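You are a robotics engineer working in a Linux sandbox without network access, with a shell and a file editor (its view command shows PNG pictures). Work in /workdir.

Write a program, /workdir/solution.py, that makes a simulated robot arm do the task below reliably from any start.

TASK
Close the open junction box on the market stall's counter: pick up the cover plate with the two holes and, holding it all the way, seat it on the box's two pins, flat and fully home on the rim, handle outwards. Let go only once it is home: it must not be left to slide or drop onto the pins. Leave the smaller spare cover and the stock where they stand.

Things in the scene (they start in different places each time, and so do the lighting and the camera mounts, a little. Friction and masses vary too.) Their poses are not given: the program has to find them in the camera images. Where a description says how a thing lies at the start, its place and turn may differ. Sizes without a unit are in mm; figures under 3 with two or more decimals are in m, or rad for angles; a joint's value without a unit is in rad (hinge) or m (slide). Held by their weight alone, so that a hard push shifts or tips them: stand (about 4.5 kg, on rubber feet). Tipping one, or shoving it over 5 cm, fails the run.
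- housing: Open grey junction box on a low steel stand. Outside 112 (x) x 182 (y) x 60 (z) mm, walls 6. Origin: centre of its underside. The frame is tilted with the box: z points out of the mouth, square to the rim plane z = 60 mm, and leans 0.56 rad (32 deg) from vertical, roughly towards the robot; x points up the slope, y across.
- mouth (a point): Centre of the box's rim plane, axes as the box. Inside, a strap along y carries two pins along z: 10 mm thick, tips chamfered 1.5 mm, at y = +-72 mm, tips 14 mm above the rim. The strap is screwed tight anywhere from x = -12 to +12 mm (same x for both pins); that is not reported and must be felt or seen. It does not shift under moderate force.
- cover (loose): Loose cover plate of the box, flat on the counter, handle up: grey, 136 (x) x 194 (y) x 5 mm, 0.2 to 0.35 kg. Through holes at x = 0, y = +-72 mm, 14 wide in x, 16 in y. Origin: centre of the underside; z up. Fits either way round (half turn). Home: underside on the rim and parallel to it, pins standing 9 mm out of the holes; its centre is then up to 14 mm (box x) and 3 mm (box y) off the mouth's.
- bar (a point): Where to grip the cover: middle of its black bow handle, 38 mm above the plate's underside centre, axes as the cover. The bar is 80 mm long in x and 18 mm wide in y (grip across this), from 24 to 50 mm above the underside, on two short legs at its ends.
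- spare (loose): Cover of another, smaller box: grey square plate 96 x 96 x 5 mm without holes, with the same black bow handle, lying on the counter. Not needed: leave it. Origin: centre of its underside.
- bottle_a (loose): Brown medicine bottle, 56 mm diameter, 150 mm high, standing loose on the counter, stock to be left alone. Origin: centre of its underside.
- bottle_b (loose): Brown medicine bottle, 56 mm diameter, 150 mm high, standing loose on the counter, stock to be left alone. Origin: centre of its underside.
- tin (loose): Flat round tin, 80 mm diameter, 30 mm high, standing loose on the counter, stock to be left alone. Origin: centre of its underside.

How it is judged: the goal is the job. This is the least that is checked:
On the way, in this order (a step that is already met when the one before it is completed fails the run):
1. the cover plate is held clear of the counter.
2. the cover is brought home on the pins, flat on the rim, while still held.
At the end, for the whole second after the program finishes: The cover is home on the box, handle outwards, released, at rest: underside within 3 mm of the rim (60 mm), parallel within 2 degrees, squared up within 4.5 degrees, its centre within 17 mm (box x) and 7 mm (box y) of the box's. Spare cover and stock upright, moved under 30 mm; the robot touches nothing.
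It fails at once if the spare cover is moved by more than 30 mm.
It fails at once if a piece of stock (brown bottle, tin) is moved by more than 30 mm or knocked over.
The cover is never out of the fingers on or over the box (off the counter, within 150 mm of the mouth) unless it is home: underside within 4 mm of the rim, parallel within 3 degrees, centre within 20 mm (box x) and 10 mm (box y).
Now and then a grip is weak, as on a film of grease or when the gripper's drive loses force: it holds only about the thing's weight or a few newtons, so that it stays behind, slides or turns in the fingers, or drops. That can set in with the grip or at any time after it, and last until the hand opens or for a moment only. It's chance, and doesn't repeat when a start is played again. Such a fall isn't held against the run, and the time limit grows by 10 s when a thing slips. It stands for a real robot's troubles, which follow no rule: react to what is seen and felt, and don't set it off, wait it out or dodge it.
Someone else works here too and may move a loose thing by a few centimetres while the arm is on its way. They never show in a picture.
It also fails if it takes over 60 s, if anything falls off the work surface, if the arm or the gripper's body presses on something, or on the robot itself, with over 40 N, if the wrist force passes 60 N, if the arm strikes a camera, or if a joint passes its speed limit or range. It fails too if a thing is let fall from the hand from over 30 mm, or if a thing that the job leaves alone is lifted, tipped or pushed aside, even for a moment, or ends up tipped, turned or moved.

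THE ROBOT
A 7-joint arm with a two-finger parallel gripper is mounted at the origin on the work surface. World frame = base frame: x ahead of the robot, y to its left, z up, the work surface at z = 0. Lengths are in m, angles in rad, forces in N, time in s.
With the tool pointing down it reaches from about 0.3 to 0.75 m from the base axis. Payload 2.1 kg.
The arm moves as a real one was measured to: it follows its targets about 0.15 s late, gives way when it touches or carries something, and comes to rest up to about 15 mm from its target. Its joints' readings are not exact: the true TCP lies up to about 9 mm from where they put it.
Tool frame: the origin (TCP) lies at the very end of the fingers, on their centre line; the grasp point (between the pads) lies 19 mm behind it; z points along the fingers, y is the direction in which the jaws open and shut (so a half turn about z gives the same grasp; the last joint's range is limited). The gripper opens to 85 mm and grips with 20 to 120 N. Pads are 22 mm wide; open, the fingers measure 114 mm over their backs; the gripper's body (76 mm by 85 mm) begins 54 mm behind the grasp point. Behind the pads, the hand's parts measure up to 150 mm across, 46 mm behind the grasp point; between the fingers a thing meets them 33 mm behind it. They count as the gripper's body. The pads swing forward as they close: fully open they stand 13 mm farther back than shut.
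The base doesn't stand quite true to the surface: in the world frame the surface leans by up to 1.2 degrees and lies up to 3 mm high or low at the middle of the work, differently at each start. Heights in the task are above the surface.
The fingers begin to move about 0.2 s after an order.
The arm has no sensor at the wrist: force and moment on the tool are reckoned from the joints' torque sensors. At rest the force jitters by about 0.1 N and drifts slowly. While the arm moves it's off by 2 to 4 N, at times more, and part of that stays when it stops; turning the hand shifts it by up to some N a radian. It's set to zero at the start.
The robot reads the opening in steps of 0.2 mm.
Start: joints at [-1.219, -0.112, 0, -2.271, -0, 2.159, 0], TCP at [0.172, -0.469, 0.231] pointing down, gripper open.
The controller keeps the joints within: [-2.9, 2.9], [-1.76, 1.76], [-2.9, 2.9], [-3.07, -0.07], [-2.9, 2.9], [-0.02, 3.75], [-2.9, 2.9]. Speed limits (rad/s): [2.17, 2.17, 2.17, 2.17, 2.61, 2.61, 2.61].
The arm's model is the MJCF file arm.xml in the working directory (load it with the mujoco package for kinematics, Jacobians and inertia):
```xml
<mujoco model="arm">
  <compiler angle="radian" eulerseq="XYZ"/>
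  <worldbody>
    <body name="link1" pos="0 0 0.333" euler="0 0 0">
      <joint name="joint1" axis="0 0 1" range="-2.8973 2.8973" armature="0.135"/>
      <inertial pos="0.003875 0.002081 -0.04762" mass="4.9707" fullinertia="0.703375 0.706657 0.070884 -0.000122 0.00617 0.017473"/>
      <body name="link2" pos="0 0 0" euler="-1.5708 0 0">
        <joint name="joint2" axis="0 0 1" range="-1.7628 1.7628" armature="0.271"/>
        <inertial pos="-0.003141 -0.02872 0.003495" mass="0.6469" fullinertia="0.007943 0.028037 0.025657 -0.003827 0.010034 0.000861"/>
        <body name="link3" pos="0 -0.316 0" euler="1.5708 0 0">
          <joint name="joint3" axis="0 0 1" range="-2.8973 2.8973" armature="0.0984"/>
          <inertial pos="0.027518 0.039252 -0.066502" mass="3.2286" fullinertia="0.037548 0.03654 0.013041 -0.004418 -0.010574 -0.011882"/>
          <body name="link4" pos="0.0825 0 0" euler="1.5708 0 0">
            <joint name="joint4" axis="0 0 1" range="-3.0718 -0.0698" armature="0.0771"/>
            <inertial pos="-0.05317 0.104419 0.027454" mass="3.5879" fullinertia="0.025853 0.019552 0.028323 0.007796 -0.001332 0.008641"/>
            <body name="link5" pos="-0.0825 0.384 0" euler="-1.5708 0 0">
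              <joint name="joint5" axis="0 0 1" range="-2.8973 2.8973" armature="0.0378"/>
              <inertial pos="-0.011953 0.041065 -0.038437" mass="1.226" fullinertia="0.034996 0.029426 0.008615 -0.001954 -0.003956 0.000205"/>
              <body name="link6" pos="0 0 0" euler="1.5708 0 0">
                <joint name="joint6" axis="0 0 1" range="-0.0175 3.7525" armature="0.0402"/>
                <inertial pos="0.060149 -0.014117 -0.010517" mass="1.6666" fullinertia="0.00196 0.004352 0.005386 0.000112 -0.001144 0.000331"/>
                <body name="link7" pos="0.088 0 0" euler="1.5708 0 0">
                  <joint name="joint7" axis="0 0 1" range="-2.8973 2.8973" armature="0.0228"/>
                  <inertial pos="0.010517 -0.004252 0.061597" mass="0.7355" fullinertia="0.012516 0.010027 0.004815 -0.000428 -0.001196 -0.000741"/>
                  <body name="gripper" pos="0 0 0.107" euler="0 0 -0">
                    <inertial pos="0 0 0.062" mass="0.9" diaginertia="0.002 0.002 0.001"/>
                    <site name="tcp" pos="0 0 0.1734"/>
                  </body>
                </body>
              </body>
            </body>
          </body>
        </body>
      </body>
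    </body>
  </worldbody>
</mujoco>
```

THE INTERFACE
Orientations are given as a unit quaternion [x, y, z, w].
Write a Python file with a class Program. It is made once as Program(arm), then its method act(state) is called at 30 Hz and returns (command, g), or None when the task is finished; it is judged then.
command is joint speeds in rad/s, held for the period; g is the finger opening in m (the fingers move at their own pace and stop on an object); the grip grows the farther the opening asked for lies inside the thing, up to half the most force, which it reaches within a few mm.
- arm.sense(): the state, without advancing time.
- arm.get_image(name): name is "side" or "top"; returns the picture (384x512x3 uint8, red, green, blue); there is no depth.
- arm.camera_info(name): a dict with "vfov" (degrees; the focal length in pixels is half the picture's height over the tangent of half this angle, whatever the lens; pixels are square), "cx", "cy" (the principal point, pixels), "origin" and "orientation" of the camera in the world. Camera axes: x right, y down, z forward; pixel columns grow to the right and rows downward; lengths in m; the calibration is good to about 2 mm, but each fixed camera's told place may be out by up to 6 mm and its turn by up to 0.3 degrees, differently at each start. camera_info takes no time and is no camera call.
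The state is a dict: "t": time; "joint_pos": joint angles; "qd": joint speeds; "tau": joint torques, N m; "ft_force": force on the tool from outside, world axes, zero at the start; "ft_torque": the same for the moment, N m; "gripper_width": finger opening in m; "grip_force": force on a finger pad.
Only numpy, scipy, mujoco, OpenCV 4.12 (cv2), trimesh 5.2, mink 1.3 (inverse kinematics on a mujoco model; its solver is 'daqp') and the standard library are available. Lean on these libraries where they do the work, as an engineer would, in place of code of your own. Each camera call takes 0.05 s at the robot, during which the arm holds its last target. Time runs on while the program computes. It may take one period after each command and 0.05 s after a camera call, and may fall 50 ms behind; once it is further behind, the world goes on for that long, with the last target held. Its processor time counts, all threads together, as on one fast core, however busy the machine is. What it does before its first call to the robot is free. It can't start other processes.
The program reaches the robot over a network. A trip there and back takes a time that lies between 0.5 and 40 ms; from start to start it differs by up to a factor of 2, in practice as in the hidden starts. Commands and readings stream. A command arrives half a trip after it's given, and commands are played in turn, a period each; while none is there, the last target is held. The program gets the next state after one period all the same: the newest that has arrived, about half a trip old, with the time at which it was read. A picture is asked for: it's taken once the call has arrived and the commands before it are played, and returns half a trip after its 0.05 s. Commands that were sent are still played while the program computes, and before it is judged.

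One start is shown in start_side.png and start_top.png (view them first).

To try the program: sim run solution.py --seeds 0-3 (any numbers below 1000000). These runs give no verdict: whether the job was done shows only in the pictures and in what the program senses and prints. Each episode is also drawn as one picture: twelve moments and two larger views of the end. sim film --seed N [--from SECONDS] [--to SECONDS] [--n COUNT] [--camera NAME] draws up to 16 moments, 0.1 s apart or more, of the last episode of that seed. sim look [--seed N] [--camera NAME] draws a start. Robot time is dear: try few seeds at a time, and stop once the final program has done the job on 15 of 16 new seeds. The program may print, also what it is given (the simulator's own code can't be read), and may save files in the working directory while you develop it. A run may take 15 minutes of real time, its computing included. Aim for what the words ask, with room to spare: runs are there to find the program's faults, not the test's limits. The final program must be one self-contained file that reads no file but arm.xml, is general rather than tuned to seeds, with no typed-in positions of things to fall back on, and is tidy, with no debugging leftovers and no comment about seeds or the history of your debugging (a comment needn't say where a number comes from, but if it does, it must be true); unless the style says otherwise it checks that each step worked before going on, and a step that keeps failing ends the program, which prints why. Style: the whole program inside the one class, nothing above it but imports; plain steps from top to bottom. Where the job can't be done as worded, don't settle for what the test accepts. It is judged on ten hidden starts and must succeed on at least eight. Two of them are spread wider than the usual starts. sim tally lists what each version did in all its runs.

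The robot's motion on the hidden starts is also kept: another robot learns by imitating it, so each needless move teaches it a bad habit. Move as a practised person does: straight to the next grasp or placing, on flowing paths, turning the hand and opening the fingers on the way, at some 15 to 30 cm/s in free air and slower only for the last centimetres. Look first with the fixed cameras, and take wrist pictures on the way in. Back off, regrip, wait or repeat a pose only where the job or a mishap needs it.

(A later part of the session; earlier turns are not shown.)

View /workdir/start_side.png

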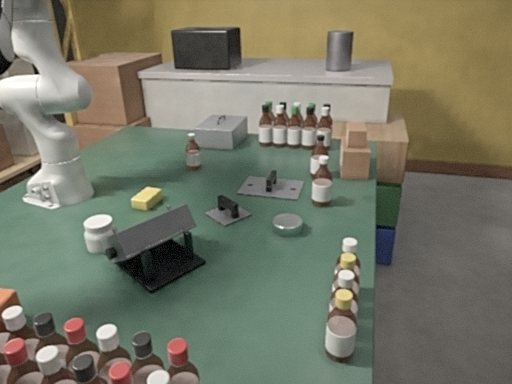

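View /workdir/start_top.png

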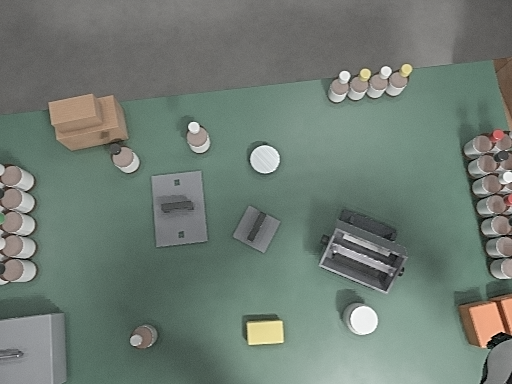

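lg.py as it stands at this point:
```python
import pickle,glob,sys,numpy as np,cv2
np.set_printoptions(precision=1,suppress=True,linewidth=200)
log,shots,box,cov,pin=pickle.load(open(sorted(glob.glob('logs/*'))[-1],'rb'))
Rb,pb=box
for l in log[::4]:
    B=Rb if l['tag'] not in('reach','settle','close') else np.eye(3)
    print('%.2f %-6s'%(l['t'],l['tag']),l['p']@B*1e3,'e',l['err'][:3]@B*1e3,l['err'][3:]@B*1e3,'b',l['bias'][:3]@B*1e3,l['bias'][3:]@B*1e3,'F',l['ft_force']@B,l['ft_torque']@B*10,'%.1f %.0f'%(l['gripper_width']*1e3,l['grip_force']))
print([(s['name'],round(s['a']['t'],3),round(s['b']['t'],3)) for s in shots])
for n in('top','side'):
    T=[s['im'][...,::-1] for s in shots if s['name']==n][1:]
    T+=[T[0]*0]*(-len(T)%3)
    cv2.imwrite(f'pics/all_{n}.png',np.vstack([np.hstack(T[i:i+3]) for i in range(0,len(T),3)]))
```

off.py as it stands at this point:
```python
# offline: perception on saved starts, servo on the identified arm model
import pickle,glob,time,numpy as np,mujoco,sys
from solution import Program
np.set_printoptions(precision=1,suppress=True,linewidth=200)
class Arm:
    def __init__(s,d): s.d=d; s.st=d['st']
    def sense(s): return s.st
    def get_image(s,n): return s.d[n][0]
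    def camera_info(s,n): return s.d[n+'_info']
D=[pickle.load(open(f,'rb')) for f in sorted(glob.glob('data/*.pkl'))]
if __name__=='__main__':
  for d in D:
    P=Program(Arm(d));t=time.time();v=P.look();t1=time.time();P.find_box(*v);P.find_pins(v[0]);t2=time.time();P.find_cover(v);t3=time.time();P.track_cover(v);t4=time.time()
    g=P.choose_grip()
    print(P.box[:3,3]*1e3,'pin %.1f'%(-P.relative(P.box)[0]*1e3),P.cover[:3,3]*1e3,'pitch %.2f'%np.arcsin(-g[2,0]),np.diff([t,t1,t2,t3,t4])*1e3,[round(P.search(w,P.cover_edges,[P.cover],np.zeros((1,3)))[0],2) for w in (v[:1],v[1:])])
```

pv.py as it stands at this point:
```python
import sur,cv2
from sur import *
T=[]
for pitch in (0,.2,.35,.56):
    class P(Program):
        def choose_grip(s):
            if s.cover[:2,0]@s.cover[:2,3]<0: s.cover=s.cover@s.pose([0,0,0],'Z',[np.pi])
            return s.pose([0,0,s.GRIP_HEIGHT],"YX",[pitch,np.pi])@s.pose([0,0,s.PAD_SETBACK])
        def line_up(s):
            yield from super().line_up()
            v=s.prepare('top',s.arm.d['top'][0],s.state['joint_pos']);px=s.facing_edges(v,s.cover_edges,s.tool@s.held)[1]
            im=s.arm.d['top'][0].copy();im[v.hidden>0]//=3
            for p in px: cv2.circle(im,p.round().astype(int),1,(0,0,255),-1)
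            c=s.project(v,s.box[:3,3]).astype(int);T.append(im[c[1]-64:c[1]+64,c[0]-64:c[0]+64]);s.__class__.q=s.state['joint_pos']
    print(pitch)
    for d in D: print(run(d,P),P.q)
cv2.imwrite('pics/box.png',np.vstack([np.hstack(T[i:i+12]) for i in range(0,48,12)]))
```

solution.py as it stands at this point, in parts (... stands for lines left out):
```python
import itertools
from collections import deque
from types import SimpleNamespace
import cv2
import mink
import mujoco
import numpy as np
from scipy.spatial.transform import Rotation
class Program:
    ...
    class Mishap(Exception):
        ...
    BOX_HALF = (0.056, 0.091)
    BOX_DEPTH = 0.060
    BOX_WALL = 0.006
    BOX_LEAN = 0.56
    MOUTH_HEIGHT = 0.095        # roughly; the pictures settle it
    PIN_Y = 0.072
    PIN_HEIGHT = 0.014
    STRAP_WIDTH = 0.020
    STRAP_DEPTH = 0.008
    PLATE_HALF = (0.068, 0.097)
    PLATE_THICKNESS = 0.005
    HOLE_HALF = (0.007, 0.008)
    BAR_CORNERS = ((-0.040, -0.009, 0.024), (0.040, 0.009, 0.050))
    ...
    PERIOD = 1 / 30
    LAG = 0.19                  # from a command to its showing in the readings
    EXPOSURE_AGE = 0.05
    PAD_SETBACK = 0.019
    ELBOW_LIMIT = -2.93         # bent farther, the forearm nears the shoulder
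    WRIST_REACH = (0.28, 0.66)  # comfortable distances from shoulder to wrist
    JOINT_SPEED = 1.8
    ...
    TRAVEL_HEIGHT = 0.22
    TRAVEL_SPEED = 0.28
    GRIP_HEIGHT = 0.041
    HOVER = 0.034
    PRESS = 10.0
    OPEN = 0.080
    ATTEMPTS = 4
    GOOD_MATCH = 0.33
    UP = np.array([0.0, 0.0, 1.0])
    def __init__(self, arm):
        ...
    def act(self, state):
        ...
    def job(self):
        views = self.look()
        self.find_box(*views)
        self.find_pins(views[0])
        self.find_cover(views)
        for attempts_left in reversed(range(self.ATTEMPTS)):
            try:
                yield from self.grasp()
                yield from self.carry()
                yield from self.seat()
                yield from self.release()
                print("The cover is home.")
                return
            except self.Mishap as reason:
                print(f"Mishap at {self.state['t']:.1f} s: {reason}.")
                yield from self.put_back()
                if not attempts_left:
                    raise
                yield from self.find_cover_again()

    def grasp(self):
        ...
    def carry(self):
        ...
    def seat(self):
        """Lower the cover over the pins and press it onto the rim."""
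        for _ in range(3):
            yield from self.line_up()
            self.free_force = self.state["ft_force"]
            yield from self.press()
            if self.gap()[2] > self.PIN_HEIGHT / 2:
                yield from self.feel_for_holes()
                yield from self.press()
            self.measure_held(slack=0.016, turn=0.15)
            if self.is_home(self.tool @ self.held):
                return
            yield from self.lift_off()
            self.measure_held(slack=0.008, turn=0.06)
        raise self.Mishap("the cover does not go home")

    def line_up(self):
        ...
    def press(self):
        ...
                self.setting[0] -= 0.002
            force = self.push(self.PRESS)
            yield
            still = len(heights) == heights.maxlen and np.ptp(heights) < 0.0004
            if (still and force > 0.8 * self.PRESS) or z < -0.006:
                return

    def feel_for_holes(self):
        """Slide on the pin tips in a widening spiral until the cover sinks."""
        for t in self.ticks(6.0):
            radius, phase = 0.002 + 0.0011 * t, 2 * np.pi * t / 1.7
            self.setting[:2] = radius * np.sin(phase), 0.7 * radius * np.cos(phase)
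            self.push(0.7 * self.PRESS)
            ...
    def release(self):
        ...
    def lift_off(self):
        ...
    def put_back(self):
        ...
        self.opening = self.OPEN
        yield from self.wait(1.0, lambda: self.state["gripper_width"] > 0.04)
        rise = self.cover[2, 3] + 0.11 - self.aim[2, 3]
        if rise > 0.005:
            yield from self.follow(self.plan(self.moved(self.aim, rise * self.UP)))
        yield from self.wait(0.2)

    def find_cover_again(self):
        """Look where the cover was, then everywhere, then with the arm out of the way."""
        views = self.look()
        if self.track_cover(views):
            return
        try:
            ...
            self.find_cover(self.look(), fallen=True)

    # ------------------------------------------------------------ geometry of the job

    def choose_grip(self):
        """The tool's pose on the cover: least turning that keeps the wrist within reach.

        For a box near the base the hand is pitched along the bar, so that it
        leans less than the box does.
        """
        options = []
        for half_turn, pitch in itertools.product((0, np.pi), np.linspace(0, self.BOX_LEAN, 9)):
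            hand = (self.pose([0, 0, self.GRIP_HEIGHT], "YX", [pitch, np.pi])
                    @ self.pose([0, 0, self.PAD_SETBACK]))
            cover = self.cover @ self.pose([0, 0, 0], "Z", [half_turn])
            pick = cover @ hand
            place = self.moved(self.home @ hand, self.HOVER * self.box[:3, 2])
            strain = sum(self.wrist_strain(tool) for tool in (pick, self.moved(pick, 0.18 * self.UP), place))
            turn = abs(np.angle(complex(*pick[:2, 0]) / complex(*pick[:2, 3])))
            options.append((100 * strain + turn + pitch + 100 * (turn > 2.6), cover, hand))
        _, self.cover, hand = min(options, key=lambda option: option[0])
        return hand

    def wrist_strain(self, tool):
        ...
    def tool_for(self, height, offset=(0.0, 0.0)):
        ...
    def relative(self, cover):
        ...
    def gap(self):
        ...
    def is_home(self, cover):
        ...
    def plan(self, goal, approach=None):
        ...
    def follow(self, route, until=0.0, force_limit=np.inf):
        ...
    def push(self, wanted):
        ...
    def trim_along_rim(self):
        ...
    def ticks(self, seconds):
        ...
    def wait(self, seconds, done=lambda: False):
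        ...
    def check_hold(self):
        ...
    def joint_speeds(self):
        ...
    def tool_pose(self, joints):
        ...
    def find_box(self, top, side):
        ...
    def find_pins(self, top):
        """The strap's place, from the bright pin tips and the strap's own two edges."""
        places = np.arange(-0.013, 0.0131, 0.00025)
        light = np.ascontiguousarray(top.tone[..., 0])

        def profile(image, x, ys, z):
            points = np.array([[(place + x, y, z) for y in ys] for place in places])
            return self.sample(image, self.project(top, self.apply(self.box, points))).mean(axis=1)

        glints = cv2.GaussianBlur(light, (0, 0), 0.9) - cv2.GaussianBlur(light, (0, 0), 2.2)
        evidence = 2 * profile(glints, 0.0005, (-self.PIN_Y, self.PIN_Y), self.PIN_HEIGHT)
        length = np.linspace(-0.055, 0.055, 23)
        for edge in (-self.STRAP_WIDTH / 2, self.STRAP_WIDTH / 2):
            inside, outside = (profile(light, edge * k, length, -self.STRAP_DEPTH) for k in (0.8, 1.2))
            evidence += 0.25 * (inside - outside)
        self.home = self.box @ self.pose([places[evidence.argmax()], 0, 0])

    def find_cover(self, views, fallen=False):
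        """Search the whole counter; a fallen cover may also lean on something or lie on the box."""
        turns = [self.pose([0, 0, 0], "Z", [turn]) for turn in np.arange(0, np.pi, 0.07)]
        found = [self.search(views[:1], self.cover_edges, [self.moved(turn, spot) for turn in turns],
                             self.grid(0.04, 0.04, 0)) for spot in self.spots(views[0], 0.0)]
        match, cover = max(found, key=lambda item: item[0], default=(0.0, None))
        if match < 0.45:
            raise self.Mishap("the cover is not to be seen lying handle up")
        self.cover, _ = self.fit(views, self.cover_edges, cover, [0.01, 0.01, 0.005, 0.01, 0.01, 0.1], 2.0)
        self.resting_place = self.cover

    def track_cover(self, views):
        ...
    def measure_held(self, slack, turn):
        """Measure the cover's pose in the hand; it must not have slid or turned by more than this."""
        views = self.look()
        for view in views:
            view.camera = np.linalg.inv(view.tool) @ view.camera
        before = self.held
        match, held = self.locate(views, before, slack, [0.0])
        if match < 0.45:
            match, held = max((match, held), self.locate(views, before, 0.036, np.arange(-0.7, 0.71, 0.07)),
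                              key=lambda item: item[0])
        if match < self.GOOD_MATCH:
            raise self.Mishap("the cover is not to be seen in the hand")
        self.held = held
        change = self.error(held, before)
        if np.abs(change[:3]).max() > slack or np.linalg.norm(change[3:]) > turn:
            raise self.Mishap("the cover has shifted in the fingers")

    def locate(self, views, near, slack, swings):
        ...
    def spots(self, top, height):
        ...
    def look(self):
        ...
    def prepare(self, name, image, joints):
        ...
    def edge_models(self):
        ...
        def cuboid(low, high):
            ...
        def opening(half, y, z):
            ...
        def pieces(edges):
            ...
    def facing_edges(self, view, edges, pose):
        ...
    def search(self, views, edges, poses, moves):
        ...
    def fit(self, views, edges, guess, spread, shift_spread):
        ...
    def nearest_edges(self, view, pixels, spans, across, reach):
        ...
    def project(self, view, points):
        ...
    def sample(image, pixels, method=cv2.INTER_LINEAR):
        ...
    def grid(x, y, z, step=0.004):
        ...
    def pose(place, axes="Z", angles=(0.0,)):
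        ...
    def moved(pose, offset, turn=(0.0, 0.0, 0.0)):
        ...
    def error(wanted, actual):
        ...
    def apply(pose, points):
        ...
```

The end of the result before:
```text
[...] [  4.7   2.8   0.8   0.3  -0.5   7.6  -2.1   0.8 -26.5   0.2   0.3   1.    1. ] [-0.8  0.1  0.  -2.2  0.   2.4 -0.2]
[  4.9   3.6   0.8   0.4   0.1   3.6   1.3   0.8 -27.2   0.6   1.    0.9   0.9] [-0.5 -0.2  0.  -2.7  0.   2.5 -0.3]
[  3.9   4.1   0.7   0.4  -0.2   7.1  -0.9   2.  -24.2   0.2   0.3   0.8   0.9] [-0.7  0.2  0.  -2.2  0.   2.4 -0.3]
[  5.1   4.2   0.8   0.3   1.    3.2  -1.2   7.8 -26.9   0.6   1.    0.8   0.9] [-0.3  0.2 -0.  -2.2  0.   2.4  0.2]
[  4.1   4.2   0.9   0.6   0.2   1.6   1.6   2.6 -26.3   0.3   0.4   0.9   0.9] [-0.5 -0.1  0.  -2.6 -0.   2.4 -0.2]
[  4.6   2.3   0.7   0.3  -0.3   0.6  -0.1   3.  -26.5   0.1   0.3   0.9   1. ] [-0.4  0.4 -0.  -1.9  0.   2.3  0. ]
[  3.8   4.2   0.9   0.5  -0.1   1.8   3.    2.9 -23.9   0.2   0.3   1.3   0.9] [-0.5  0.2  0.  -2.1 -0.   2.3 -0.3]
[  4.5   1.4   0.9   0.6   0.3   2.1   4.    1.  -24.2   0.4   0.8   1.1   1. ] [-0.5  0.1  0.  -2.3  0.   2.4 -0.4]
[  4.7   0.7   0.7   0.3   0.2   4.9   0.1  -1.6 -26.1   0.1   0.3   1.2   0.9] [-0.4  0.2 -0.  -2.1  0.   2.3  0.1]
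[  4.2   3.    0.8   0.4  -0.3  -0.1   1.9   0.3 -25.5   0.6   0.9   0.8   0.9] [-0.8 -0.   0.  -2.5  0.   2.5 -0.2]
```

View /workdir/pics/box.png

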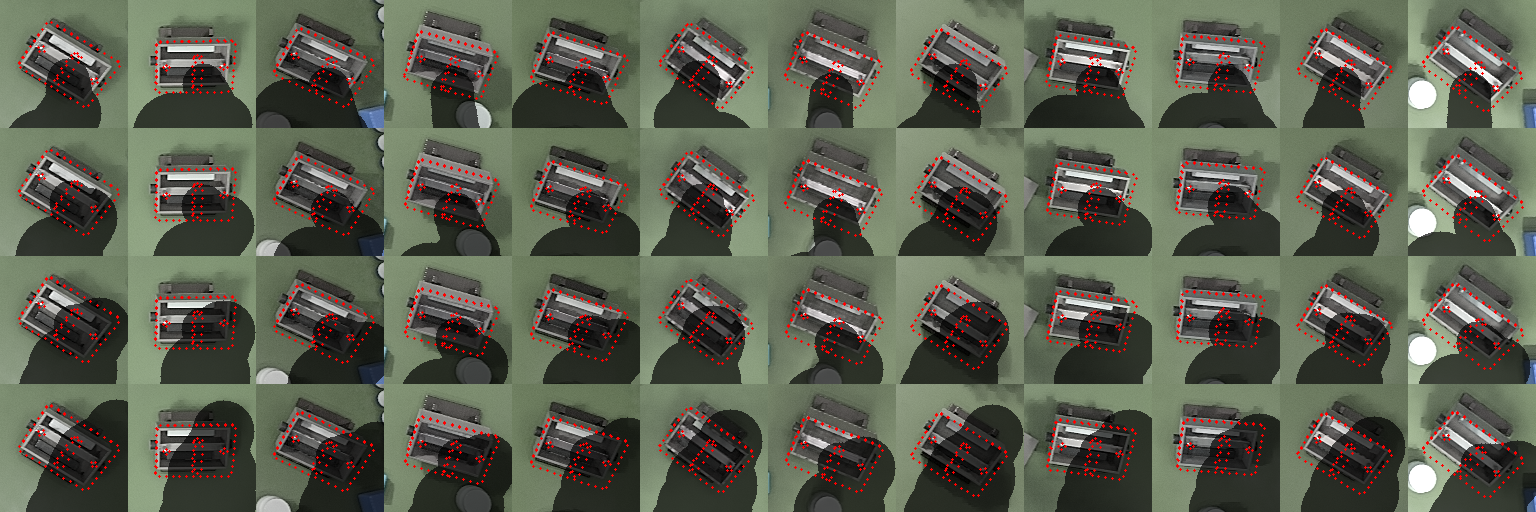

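```bash
cd /workdir; python - <<'E'
s=open('solution.py').read()
s=s.replace('np.linspace(0, self.BOX_LEAN, 9)','np.linspace(0.21, self.BOX_LEAN, 6)')
s=s.replace('''        For a box near the base the hand is pitched along the bar, so that it
        leans less than the box does.
''','''        The hand is pitched along the bar, so that it leans less than the box
        does: a little, to keep the wrist from straightening out, and more for
        a box near the base.
''')
s=s.replace('np.arange(-0.013, 0.0131, 0.00025)','np.linspace(-0.012, 0.012, 97)').replace('''        if match < 0.45:
            raise''','''        if match < 0.5:
            raise''')
open('solution.py','w').write(s)
E
cat > wrap.txt <<'E'

import pickle, time, os
Base=Program
class Program(Base):
    def __init__(s,arm):
        super().__init__(arm); s.f=open(f'/workdir/logs/{time.time():.3f}_{os.getpid()}.log','wb',buffering=0); s.tag=''
        np.set_printoptions(precision=1,suppress=True,linewidth=200)
        for n in ('grasp','carry','line_up','press','feel_for_holes','release','lift_off','put_back','find_cover_again'):
            def w(n=n,g=getattr(s,n)):
                def f(*a):
                    s.tag=n; t=s.state['t']; r=yield from g(*a)
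                    print('%.2f-%.2f %s'%(t,s.state['t'],n), s.gap()*1e3 if s.holding and n!='grasp' else ''); return r
                return f
            setattr(s,n,w())
    def act(s,st):
        r=super().act(st)
        pickle.dump(('t',dict(st,tag=s.tag,tool=s.tool,aim=s.aim,trim=s.trim,q=s.target.q,gap=s.gap() if s.holding else None,box=getattr(s,'box',None),home=getattr(s,'home',None))),s.f)
        return r
    def prepare(s,name,image,joints):
        pickle.dump(('i',dict(name=name,im=image,q=joints,info=s.arm.camera_info(name),t=s.state['t'],tag=s.tag,shift=s.side_shift)),s.f)
        return super().prepare(name,image,joints)
    def find_pins(s,top):
        super().find_pins(top); print('box',s.box[:3,3]*1e3,'pin %.1f'%(-s.relative(s.box)[0]*1e3))
    def choose_grip(s):
        g=super().choose_grip(); print('cover',s.cover[:3,3]*1e3,'pitch %.2f'%np.arcsin(-g[2,0])); return g
    def search(s,*a):
        r=super().search(*a); s.m=r[0]; return r
    def track_cover(s,v):
        c=s.cover; r=super().track_cover(v); print('  %.2f track'%s.state['t'],r,'%.2f'%s.m,s.error(s.cover,c)*1e3); pickle.dump(('p',s.cover),s.f); return r
    def locate(s,v,near,slack,sw):
        r=super().locate(v,near,slack,sw); e=s.error(r[1],near); R=near[:3,:3]
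        print('  %.2f locate %.2f'%(s.state['t'],r[0]),len(sw),np.r_[e[:3]@R,e[3:]@R]*1e3, s.relative(r[1])*1e3 if not s.holding else '')
        pickle.dump(('p',v[0].tool@r[1] if s.holding else r[1]),s.f); return r
E
cat > go.sh <<'E'
cat solution.py wrap.txt $2 > dev.py; rm -f logs/*.log; sim run dev.py --seeds $1 | grep -v 'drawn, pic\|printed:'
E
cat > lg.py <<'E'
import pickle,glob,sys,numpy as np,cv2
from solution import Program
np.set_printoptions(precision=1,suppress=True,linewidth=220)
def load(f):
    f=open(f,'rb');R=[]
    try:
        while 1:R.append(pickle.load(f))
    except EOFError: return R
def logs(): return [load(f) for f in sorted(glob.glob('logs/*.log'))]
def sheet(L,name='pics/box.png'):
    rows=[]
    for R in L:
        T=[];last=[]
        for k,x in R:
            if k=='i': last=(last+[x])[-2:]
            if k=='p':
                col=[]
                for i in last:
                    class A:
                        def camera_info(s,n): return i['info']
                    P=Program(A());P.side_shift=i['shift'];v=P.prepare(i['name'],i['im'],i['q'])
                    if i is last[0]: t0=v.tool
                    pose=v.tool@np.linalg.inv(t0)@x if i['tag'] in('carry','press','lift_off') else x
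                    _,px,sp=P.facing_edges(v,P.cover_edges,pose);c=P.project(v,pose[:3,3]).round().astype(int)
                    im=cv2.resize(cv2.copyMakeBorder(i['im'][...,::-1],100,100,100,100,0)[c[1]+52:c[1]+148,c[0]+36:c[0]+164],None,fx=2,fy=2,interpolation=cv2.INTER_CUBIC)
                    h=P.sample(v.hidden,px[None])[0]
                    for a,b in zip(px,h): cv2.circle(im,(((a-c+[64.5,48.5])*2-.5)*16).astype(int),8,(255,0,0) if b else (0,0,255),-1,cv2.LINE_AA,4)
                    cv2.putText(im,'%.1f'%i['t'],(2,12),0,.4,(0,255,255));col.append(im)
                T.append(np.vstack(col))
        T+=[T[0]*0]*(-len(T)%6);rows+=[np.hstack(T[i:i+6]) for i in range(0,len(T),6)]
    cv2.imwrite(name,np.vstack(rows))
def trace(R,t0=0,t1=99,step=3):
    for l in [x for k,x in R if k=='t' and t0<x['t']<t1][::step]:
        B=l['box'][:3,:3] if l['tag'] not in('grasp','put_back') else np.eye(3)
        e=Program.error(l['aim'],l['tool'])
        print('%.2f %-7s'%(l['t'],l['tag'][:7]),(l['gap'] if l['gap'] is not None else l['tool'][:3,3])*1e3,'e',e[:3]@B*1e3,'tr',l['trim'][:3]@B*1e3,'F',l['ft_force']@B,'%.1f %.0f'%(l['gripper_width']*1e3,l['grip_force']))
if __name__=='__main__':
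    L=logs();sheet(L[:5])
E
sh go.sh 1-4; python lg.py
```

View /workdir/pics/box.png

```text
seed 1: ran (13.78 s, 0.5 s of it while the program computed)
  peaks (forces smoothed over 0.04 s; joint_speed as a share of its limit): {'wrist_N': 9.47, 'joint_speed': 0.4}
    box [ 595.1 -186.    89.7] pin 1.8
    cover [523.8 352.8  -2.5] pitch 0.21
      3.37 track True 0.57 [-1.3 -0.7 -0.1  0.7  0.3 -7.6]
      4.18 track True 0.59 [ 1.9  1.  -0.2  0.7  0.4  3. ]
    0.00-5.77 grasp 
      8.13 locate 0.58 1 [-17.5  12.    4.8  -3.7  10.6   8.1] 
      8.90 locate 0.49 1 [ -2.3  -1.6  -0.1   2.4  11.  -16.3] 
    5.77-8.90 carry [ -5.7  -5.3  68.1  -5.3  11.2 -38.6]
    8.90-9.87 line_up [-0.9  0.1 17.1  0.1 -0.5  2.9]
    9.87-10.77 press [-0.8  0.1  1.8  1.4 -0.4  2.8]
      10.77 locate 0.48 1 [-1.4  1.4  0.1  7.7 11.5  2. ] 
      12.34 locate 0.54 1 [-0.4 -0.3  0.1  1.3 13.5  2.1] [-2.6  1.1  2.  10.3 24.6  6.9]
    10.77-12.34 release 
    The cover is home.
seed 2: ran (17.66 s, 0.59 s of it while the program computed)
  peaks (forces smoothed over 0.04 s; joint_speed as a share of its limit): {'wrist_N': 7.32, 'joint_speed': 0.42}; upsets: ['cover was moved 19 mm at 3.9 s']
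    box [ 409.8 -389.8   91.8] pin 3.0
    cover [466.1 327.4   3. ] pitch 0.21
      3.12 track True 0.48 [-0.2 -0.5  0.1  0.7  0.   0.4]
      3.96 track True 0.58 [17.  -8.5  0.   0.5 -0.  -2.9]
    0.00-5.49 grasp 
    Mishap at 6.1 s: the cover slipped out of the fingers.
    6.09-6.79 put_back 
      6.79 track True 0.56 [ 7.2 -2.3  0.   0.3 -0.1  5.6]
    6.79-6.79 find_cover_again 
    cover [490.2 316.    3.1] pitch 0.21
    6.79-8.61 grasp 
      11.51 locate 0.53 1 [-6.3  7.6 -0.3  1.7 -2.6 -9. ] 
      12.24 locate 0.44 1 [-0.8 -1.6 -0.7 -6.6  3.3  0.4] 
      12.24 locate 0.44 21 [-0.8 -1.6 -0.7 -6.6  3.3  0.4] 
    8.61-12.24 carry [  0.6  -4.8  69.8 -10.    5.1 -37.1]
    12.24-13.58 line_up [-0.7  0.1 16.5 -2.9 -5.4  5.8]
    13.58-14.65 press [-0.2  0.9  0.7  2.9 -4.2  1.9]
      14.65 locate 0.52 1 [ 4.1  5.5  1.6  0.  -5.  -3.8] 
      16.22 locate 0.48 1 [ -3.3  -9.1  -3.6 -15.3  20.2 -11.4] [  0.6  -2.7  -1.4 -12.4  11.  -13.4]
    14.65-16.22 release 
    The cover is home.
seed 3: stopped at 60.00 s: out of time (60.0 s, 0.77 s of it while the program computed)
  peaks (forces smoothed over 0.04 s; joint_speed as a share of its limit): {'wrist_N': 25.43, 'joint_speed': 0.42}; upsets: ['cover was moved 25 mm at 3.3 s']
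    box [ 381.5 -212.7   88.1] pin 8.0
    cover [527.5 346.5  -3.8] pitch 0.42
      3.33 track True 0.50 [-13.5  20.9  -0.4   0.5   0.2   4.1]
      4.12 track True 0.59 [  0.2 -11.9  -0.1   0.4   0.6  -2.9]
    0.00-5.71 grasp 
      8.28 locate 0.57 1 [-11.1   1.4  -0.1  23.2   8.7   3.7] 
      9.04 locate 0.59 1 [ 0.2 -0.4  0.9  0.9  1.9 -9.7] 
    5.71-9.04 carry [ -0.2  -3.6  71.6   4.9 -10.2  -3.6]
    9.04-9.97 line_up [ 0.2  0.3 19.8  5.3 -1.2 11.3]
    9.97-10.94 press [-0.4  0.3  0.2  0.2  3.1 -2.2]
      10.94 locate 0.49 1 [  8.1   1.   -3.6 -22.5  18.2   3.2] 
    10.94-11.87 lift_off [ 14.7   0.8  27.4 -26.8  -1.2  -8.8]
      11.87 locate 0.55 1 [-10.5  -2.7   3.6  14.9 -28.2   4.5] 
    Mishap at 11.9 s: the cover has shifted in the fingers.
    11.87-11.87 lift_off [  4.2  -1.7  31.  -12.  -29.4  -3.9]
    11.87-17.00 put_back 
      17.00 track True 0.56 [15.9 -8.  -0.1  0.5  0.2 24.3]
    17.00-17.00 find_cover_again 
    cover [530.2 347.5  -4.3] pitch 0.42
    17.00-18.73 grasp 
      21.29 locate 0.55 1 [-12.6   1.6   0.7  21.9  10.6   0.1] 
      22.05 locate 0.61 1 [ 0.2 -1.3  0.7  0.4  4.8 -4.4] 
    18.73-22.05 carry [-0.2 -4.  69.6  5.3 -5.8  1.1]
    22.05-22.95 line_up [ 0.2  0.4 20.6  6.5 -2.4 12.6]
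    22.95-23.92 press [-0.4  0.3 -0.   1.1  2.6 -3. ]
      23.92 locate 0.50 1 [  8.2   1.3  -3.3 -18.3  18.8   2.3] 
    23.92-24.85 lift_off [ 15.    1.6  27.5 -20.6  -1.8 -10.1]
      24.85 locate 0.57 1 [-10.3  -2.8   3.2  11.5 -29.8   3. ] 
    Mishap at 24.9 s: the cover has shifted in the fingers.
    24.85-24.85 lift_off [  4.7  -1.1  30.8  -9.3 -31.7  -6.7]
    24.85-29.95 put_back 
      29.95 track True 0.56 [15.5 -2.3 -0.1  0.3  0.4 32. ]
    29.95-29.95 find_cover_again 
    cover [545.8 345.2  -4.4] pitch 0.42
    29.95-31.66 grasp 
      34.23 locate 0.55 1 [-9.7  1.3  1.3 22.4 11.6 17.2] 
      34.99 locate 0.59 1 [  1.8  -1.2   0.6  -2.5   0.3 -12. ] 
    31.66-34.99 carry [  2.7  -3.8  71.7   3.5 -10.2  -6.7]
    34.99-35.96 line_up [ 0.1  0.  18.3  7.1 -0.5 13.3]
    35.96-36.96 press [-0.5  0.3 -0.3  3.1  2.5 -4.5]
      36.96 locate 0.49 1 [  8.4   1.3  -3.6 -23.7  14.3   4.7] 
    36.96-37.85 lift_off [ 16.    2.   26.8 -22.5  -6.9  -4.8]
      37.85 locate 0.45 1 [10.7  3.8  5.9  6.8 12.9 20. ] 
      37.85 locate 0.52 21 [-14.4   2.2   4.5  14.2  62.9   2. ] 
    Mishap at 37.9 s: the cover has shifted in the fingers.
    37.85-37.85 lift_off [ 1.6  4.4 31.2 -8.2 56.  -3.4]
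    37.85-43.12 put_back 
      43.12 track True 0.58 [16.1 -4.5 -0.   0.3  0.3  9.8]
    43.12-43.12 find_cover_again 
    cover [561.9 340.7  -4.4] pitch 0.42
    43.12-44.85 grasp 
      47.42 locate 0.53 1 [-10.5   0.8   0.4   8.9 -16.3  13.2] 
      48.18 locate 0.60 1 [ 1.5 -0.7  2.  10.4 16.9 -9.9] 
    44.85-48.18 carry [ 0.6 -3.4 74.3 13.7  0.8 -3.8]
    48.18-49.11 line_up [ 0.3  0.7 20.3  4.5 -1.8  7.1]
    49.11-50.17 press [-0.4 -0.3  0.4 -4.8 -3.1  0.1]
      50.17 locate 0.50 1 [  8.2   1.7  -3.5 -22.2  20.    3.6] 
    50.17-51.11 lift_off [ 14.3   1.2  25.  -27.9   4.4  -7.8]
      51.11 locate 0.50 1 [ 8.7  2.9  1.1  5.1 11.1 13.1] 
    51.11-53.74 line_up [  4.3   0.5  20.2   3.4 -11.5   5.4]
    53.74-54.91 press [-3.4 -0.4 10.9 -0.9 -2.4 -3. ]
seed 4: ran (14.38 s, 0.45 s of it while the program computed)
  peaks (forces smoothed over 0.04 s; joint_speed as a share of its limit): {'wrist_N': 11.33, 'joint_speed': 0.39}
    box [ 535.7 -202.7   96.7] pin 5.0
    cover [488.7 424.9  -4.3] pitch 0.21
      3.54 track True 0.53 [ 0.  -0.2  0.  -0.6  0.3 -2. ]
      4.35 track True 0.48 [ 0.3  0.2  0.1  0.1  0.2 -4.6]
    0.00-5.91 grasp 
      8.51 locate 0.50 1 [-3.7 -1.1  9.5  4.9 -1.8 -6.8] 
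      9.28 locate 0.49 1 [ -0.9   1.2   1.   15.   -8.9 -12.1] 
    5.91-9.28 carry [ -1.1  -6.6  71.8  18.7 -10.5 -11.2]
    9.28-10.41 line_up [ 0.2 -1.1 14.9 -6.2  6.6 -2.1]
    10.41-11.38 press [-0.1 -0.1  2.2 -4.1 -0.9 -0.2]
      11.38 locate 0.56 1 [ -0.7  -0.4  -3.8 -25.2   0.2  -4.7] 
      12.94 locate 0.58 1 [-1.6  0.1  4.1  4.3 -0.2  3.3] [ -2.3  -0.3   2.5 -25.   -0.9  -1.7]
    11.38-12.94 release 
    The cover is home.
4 run
```

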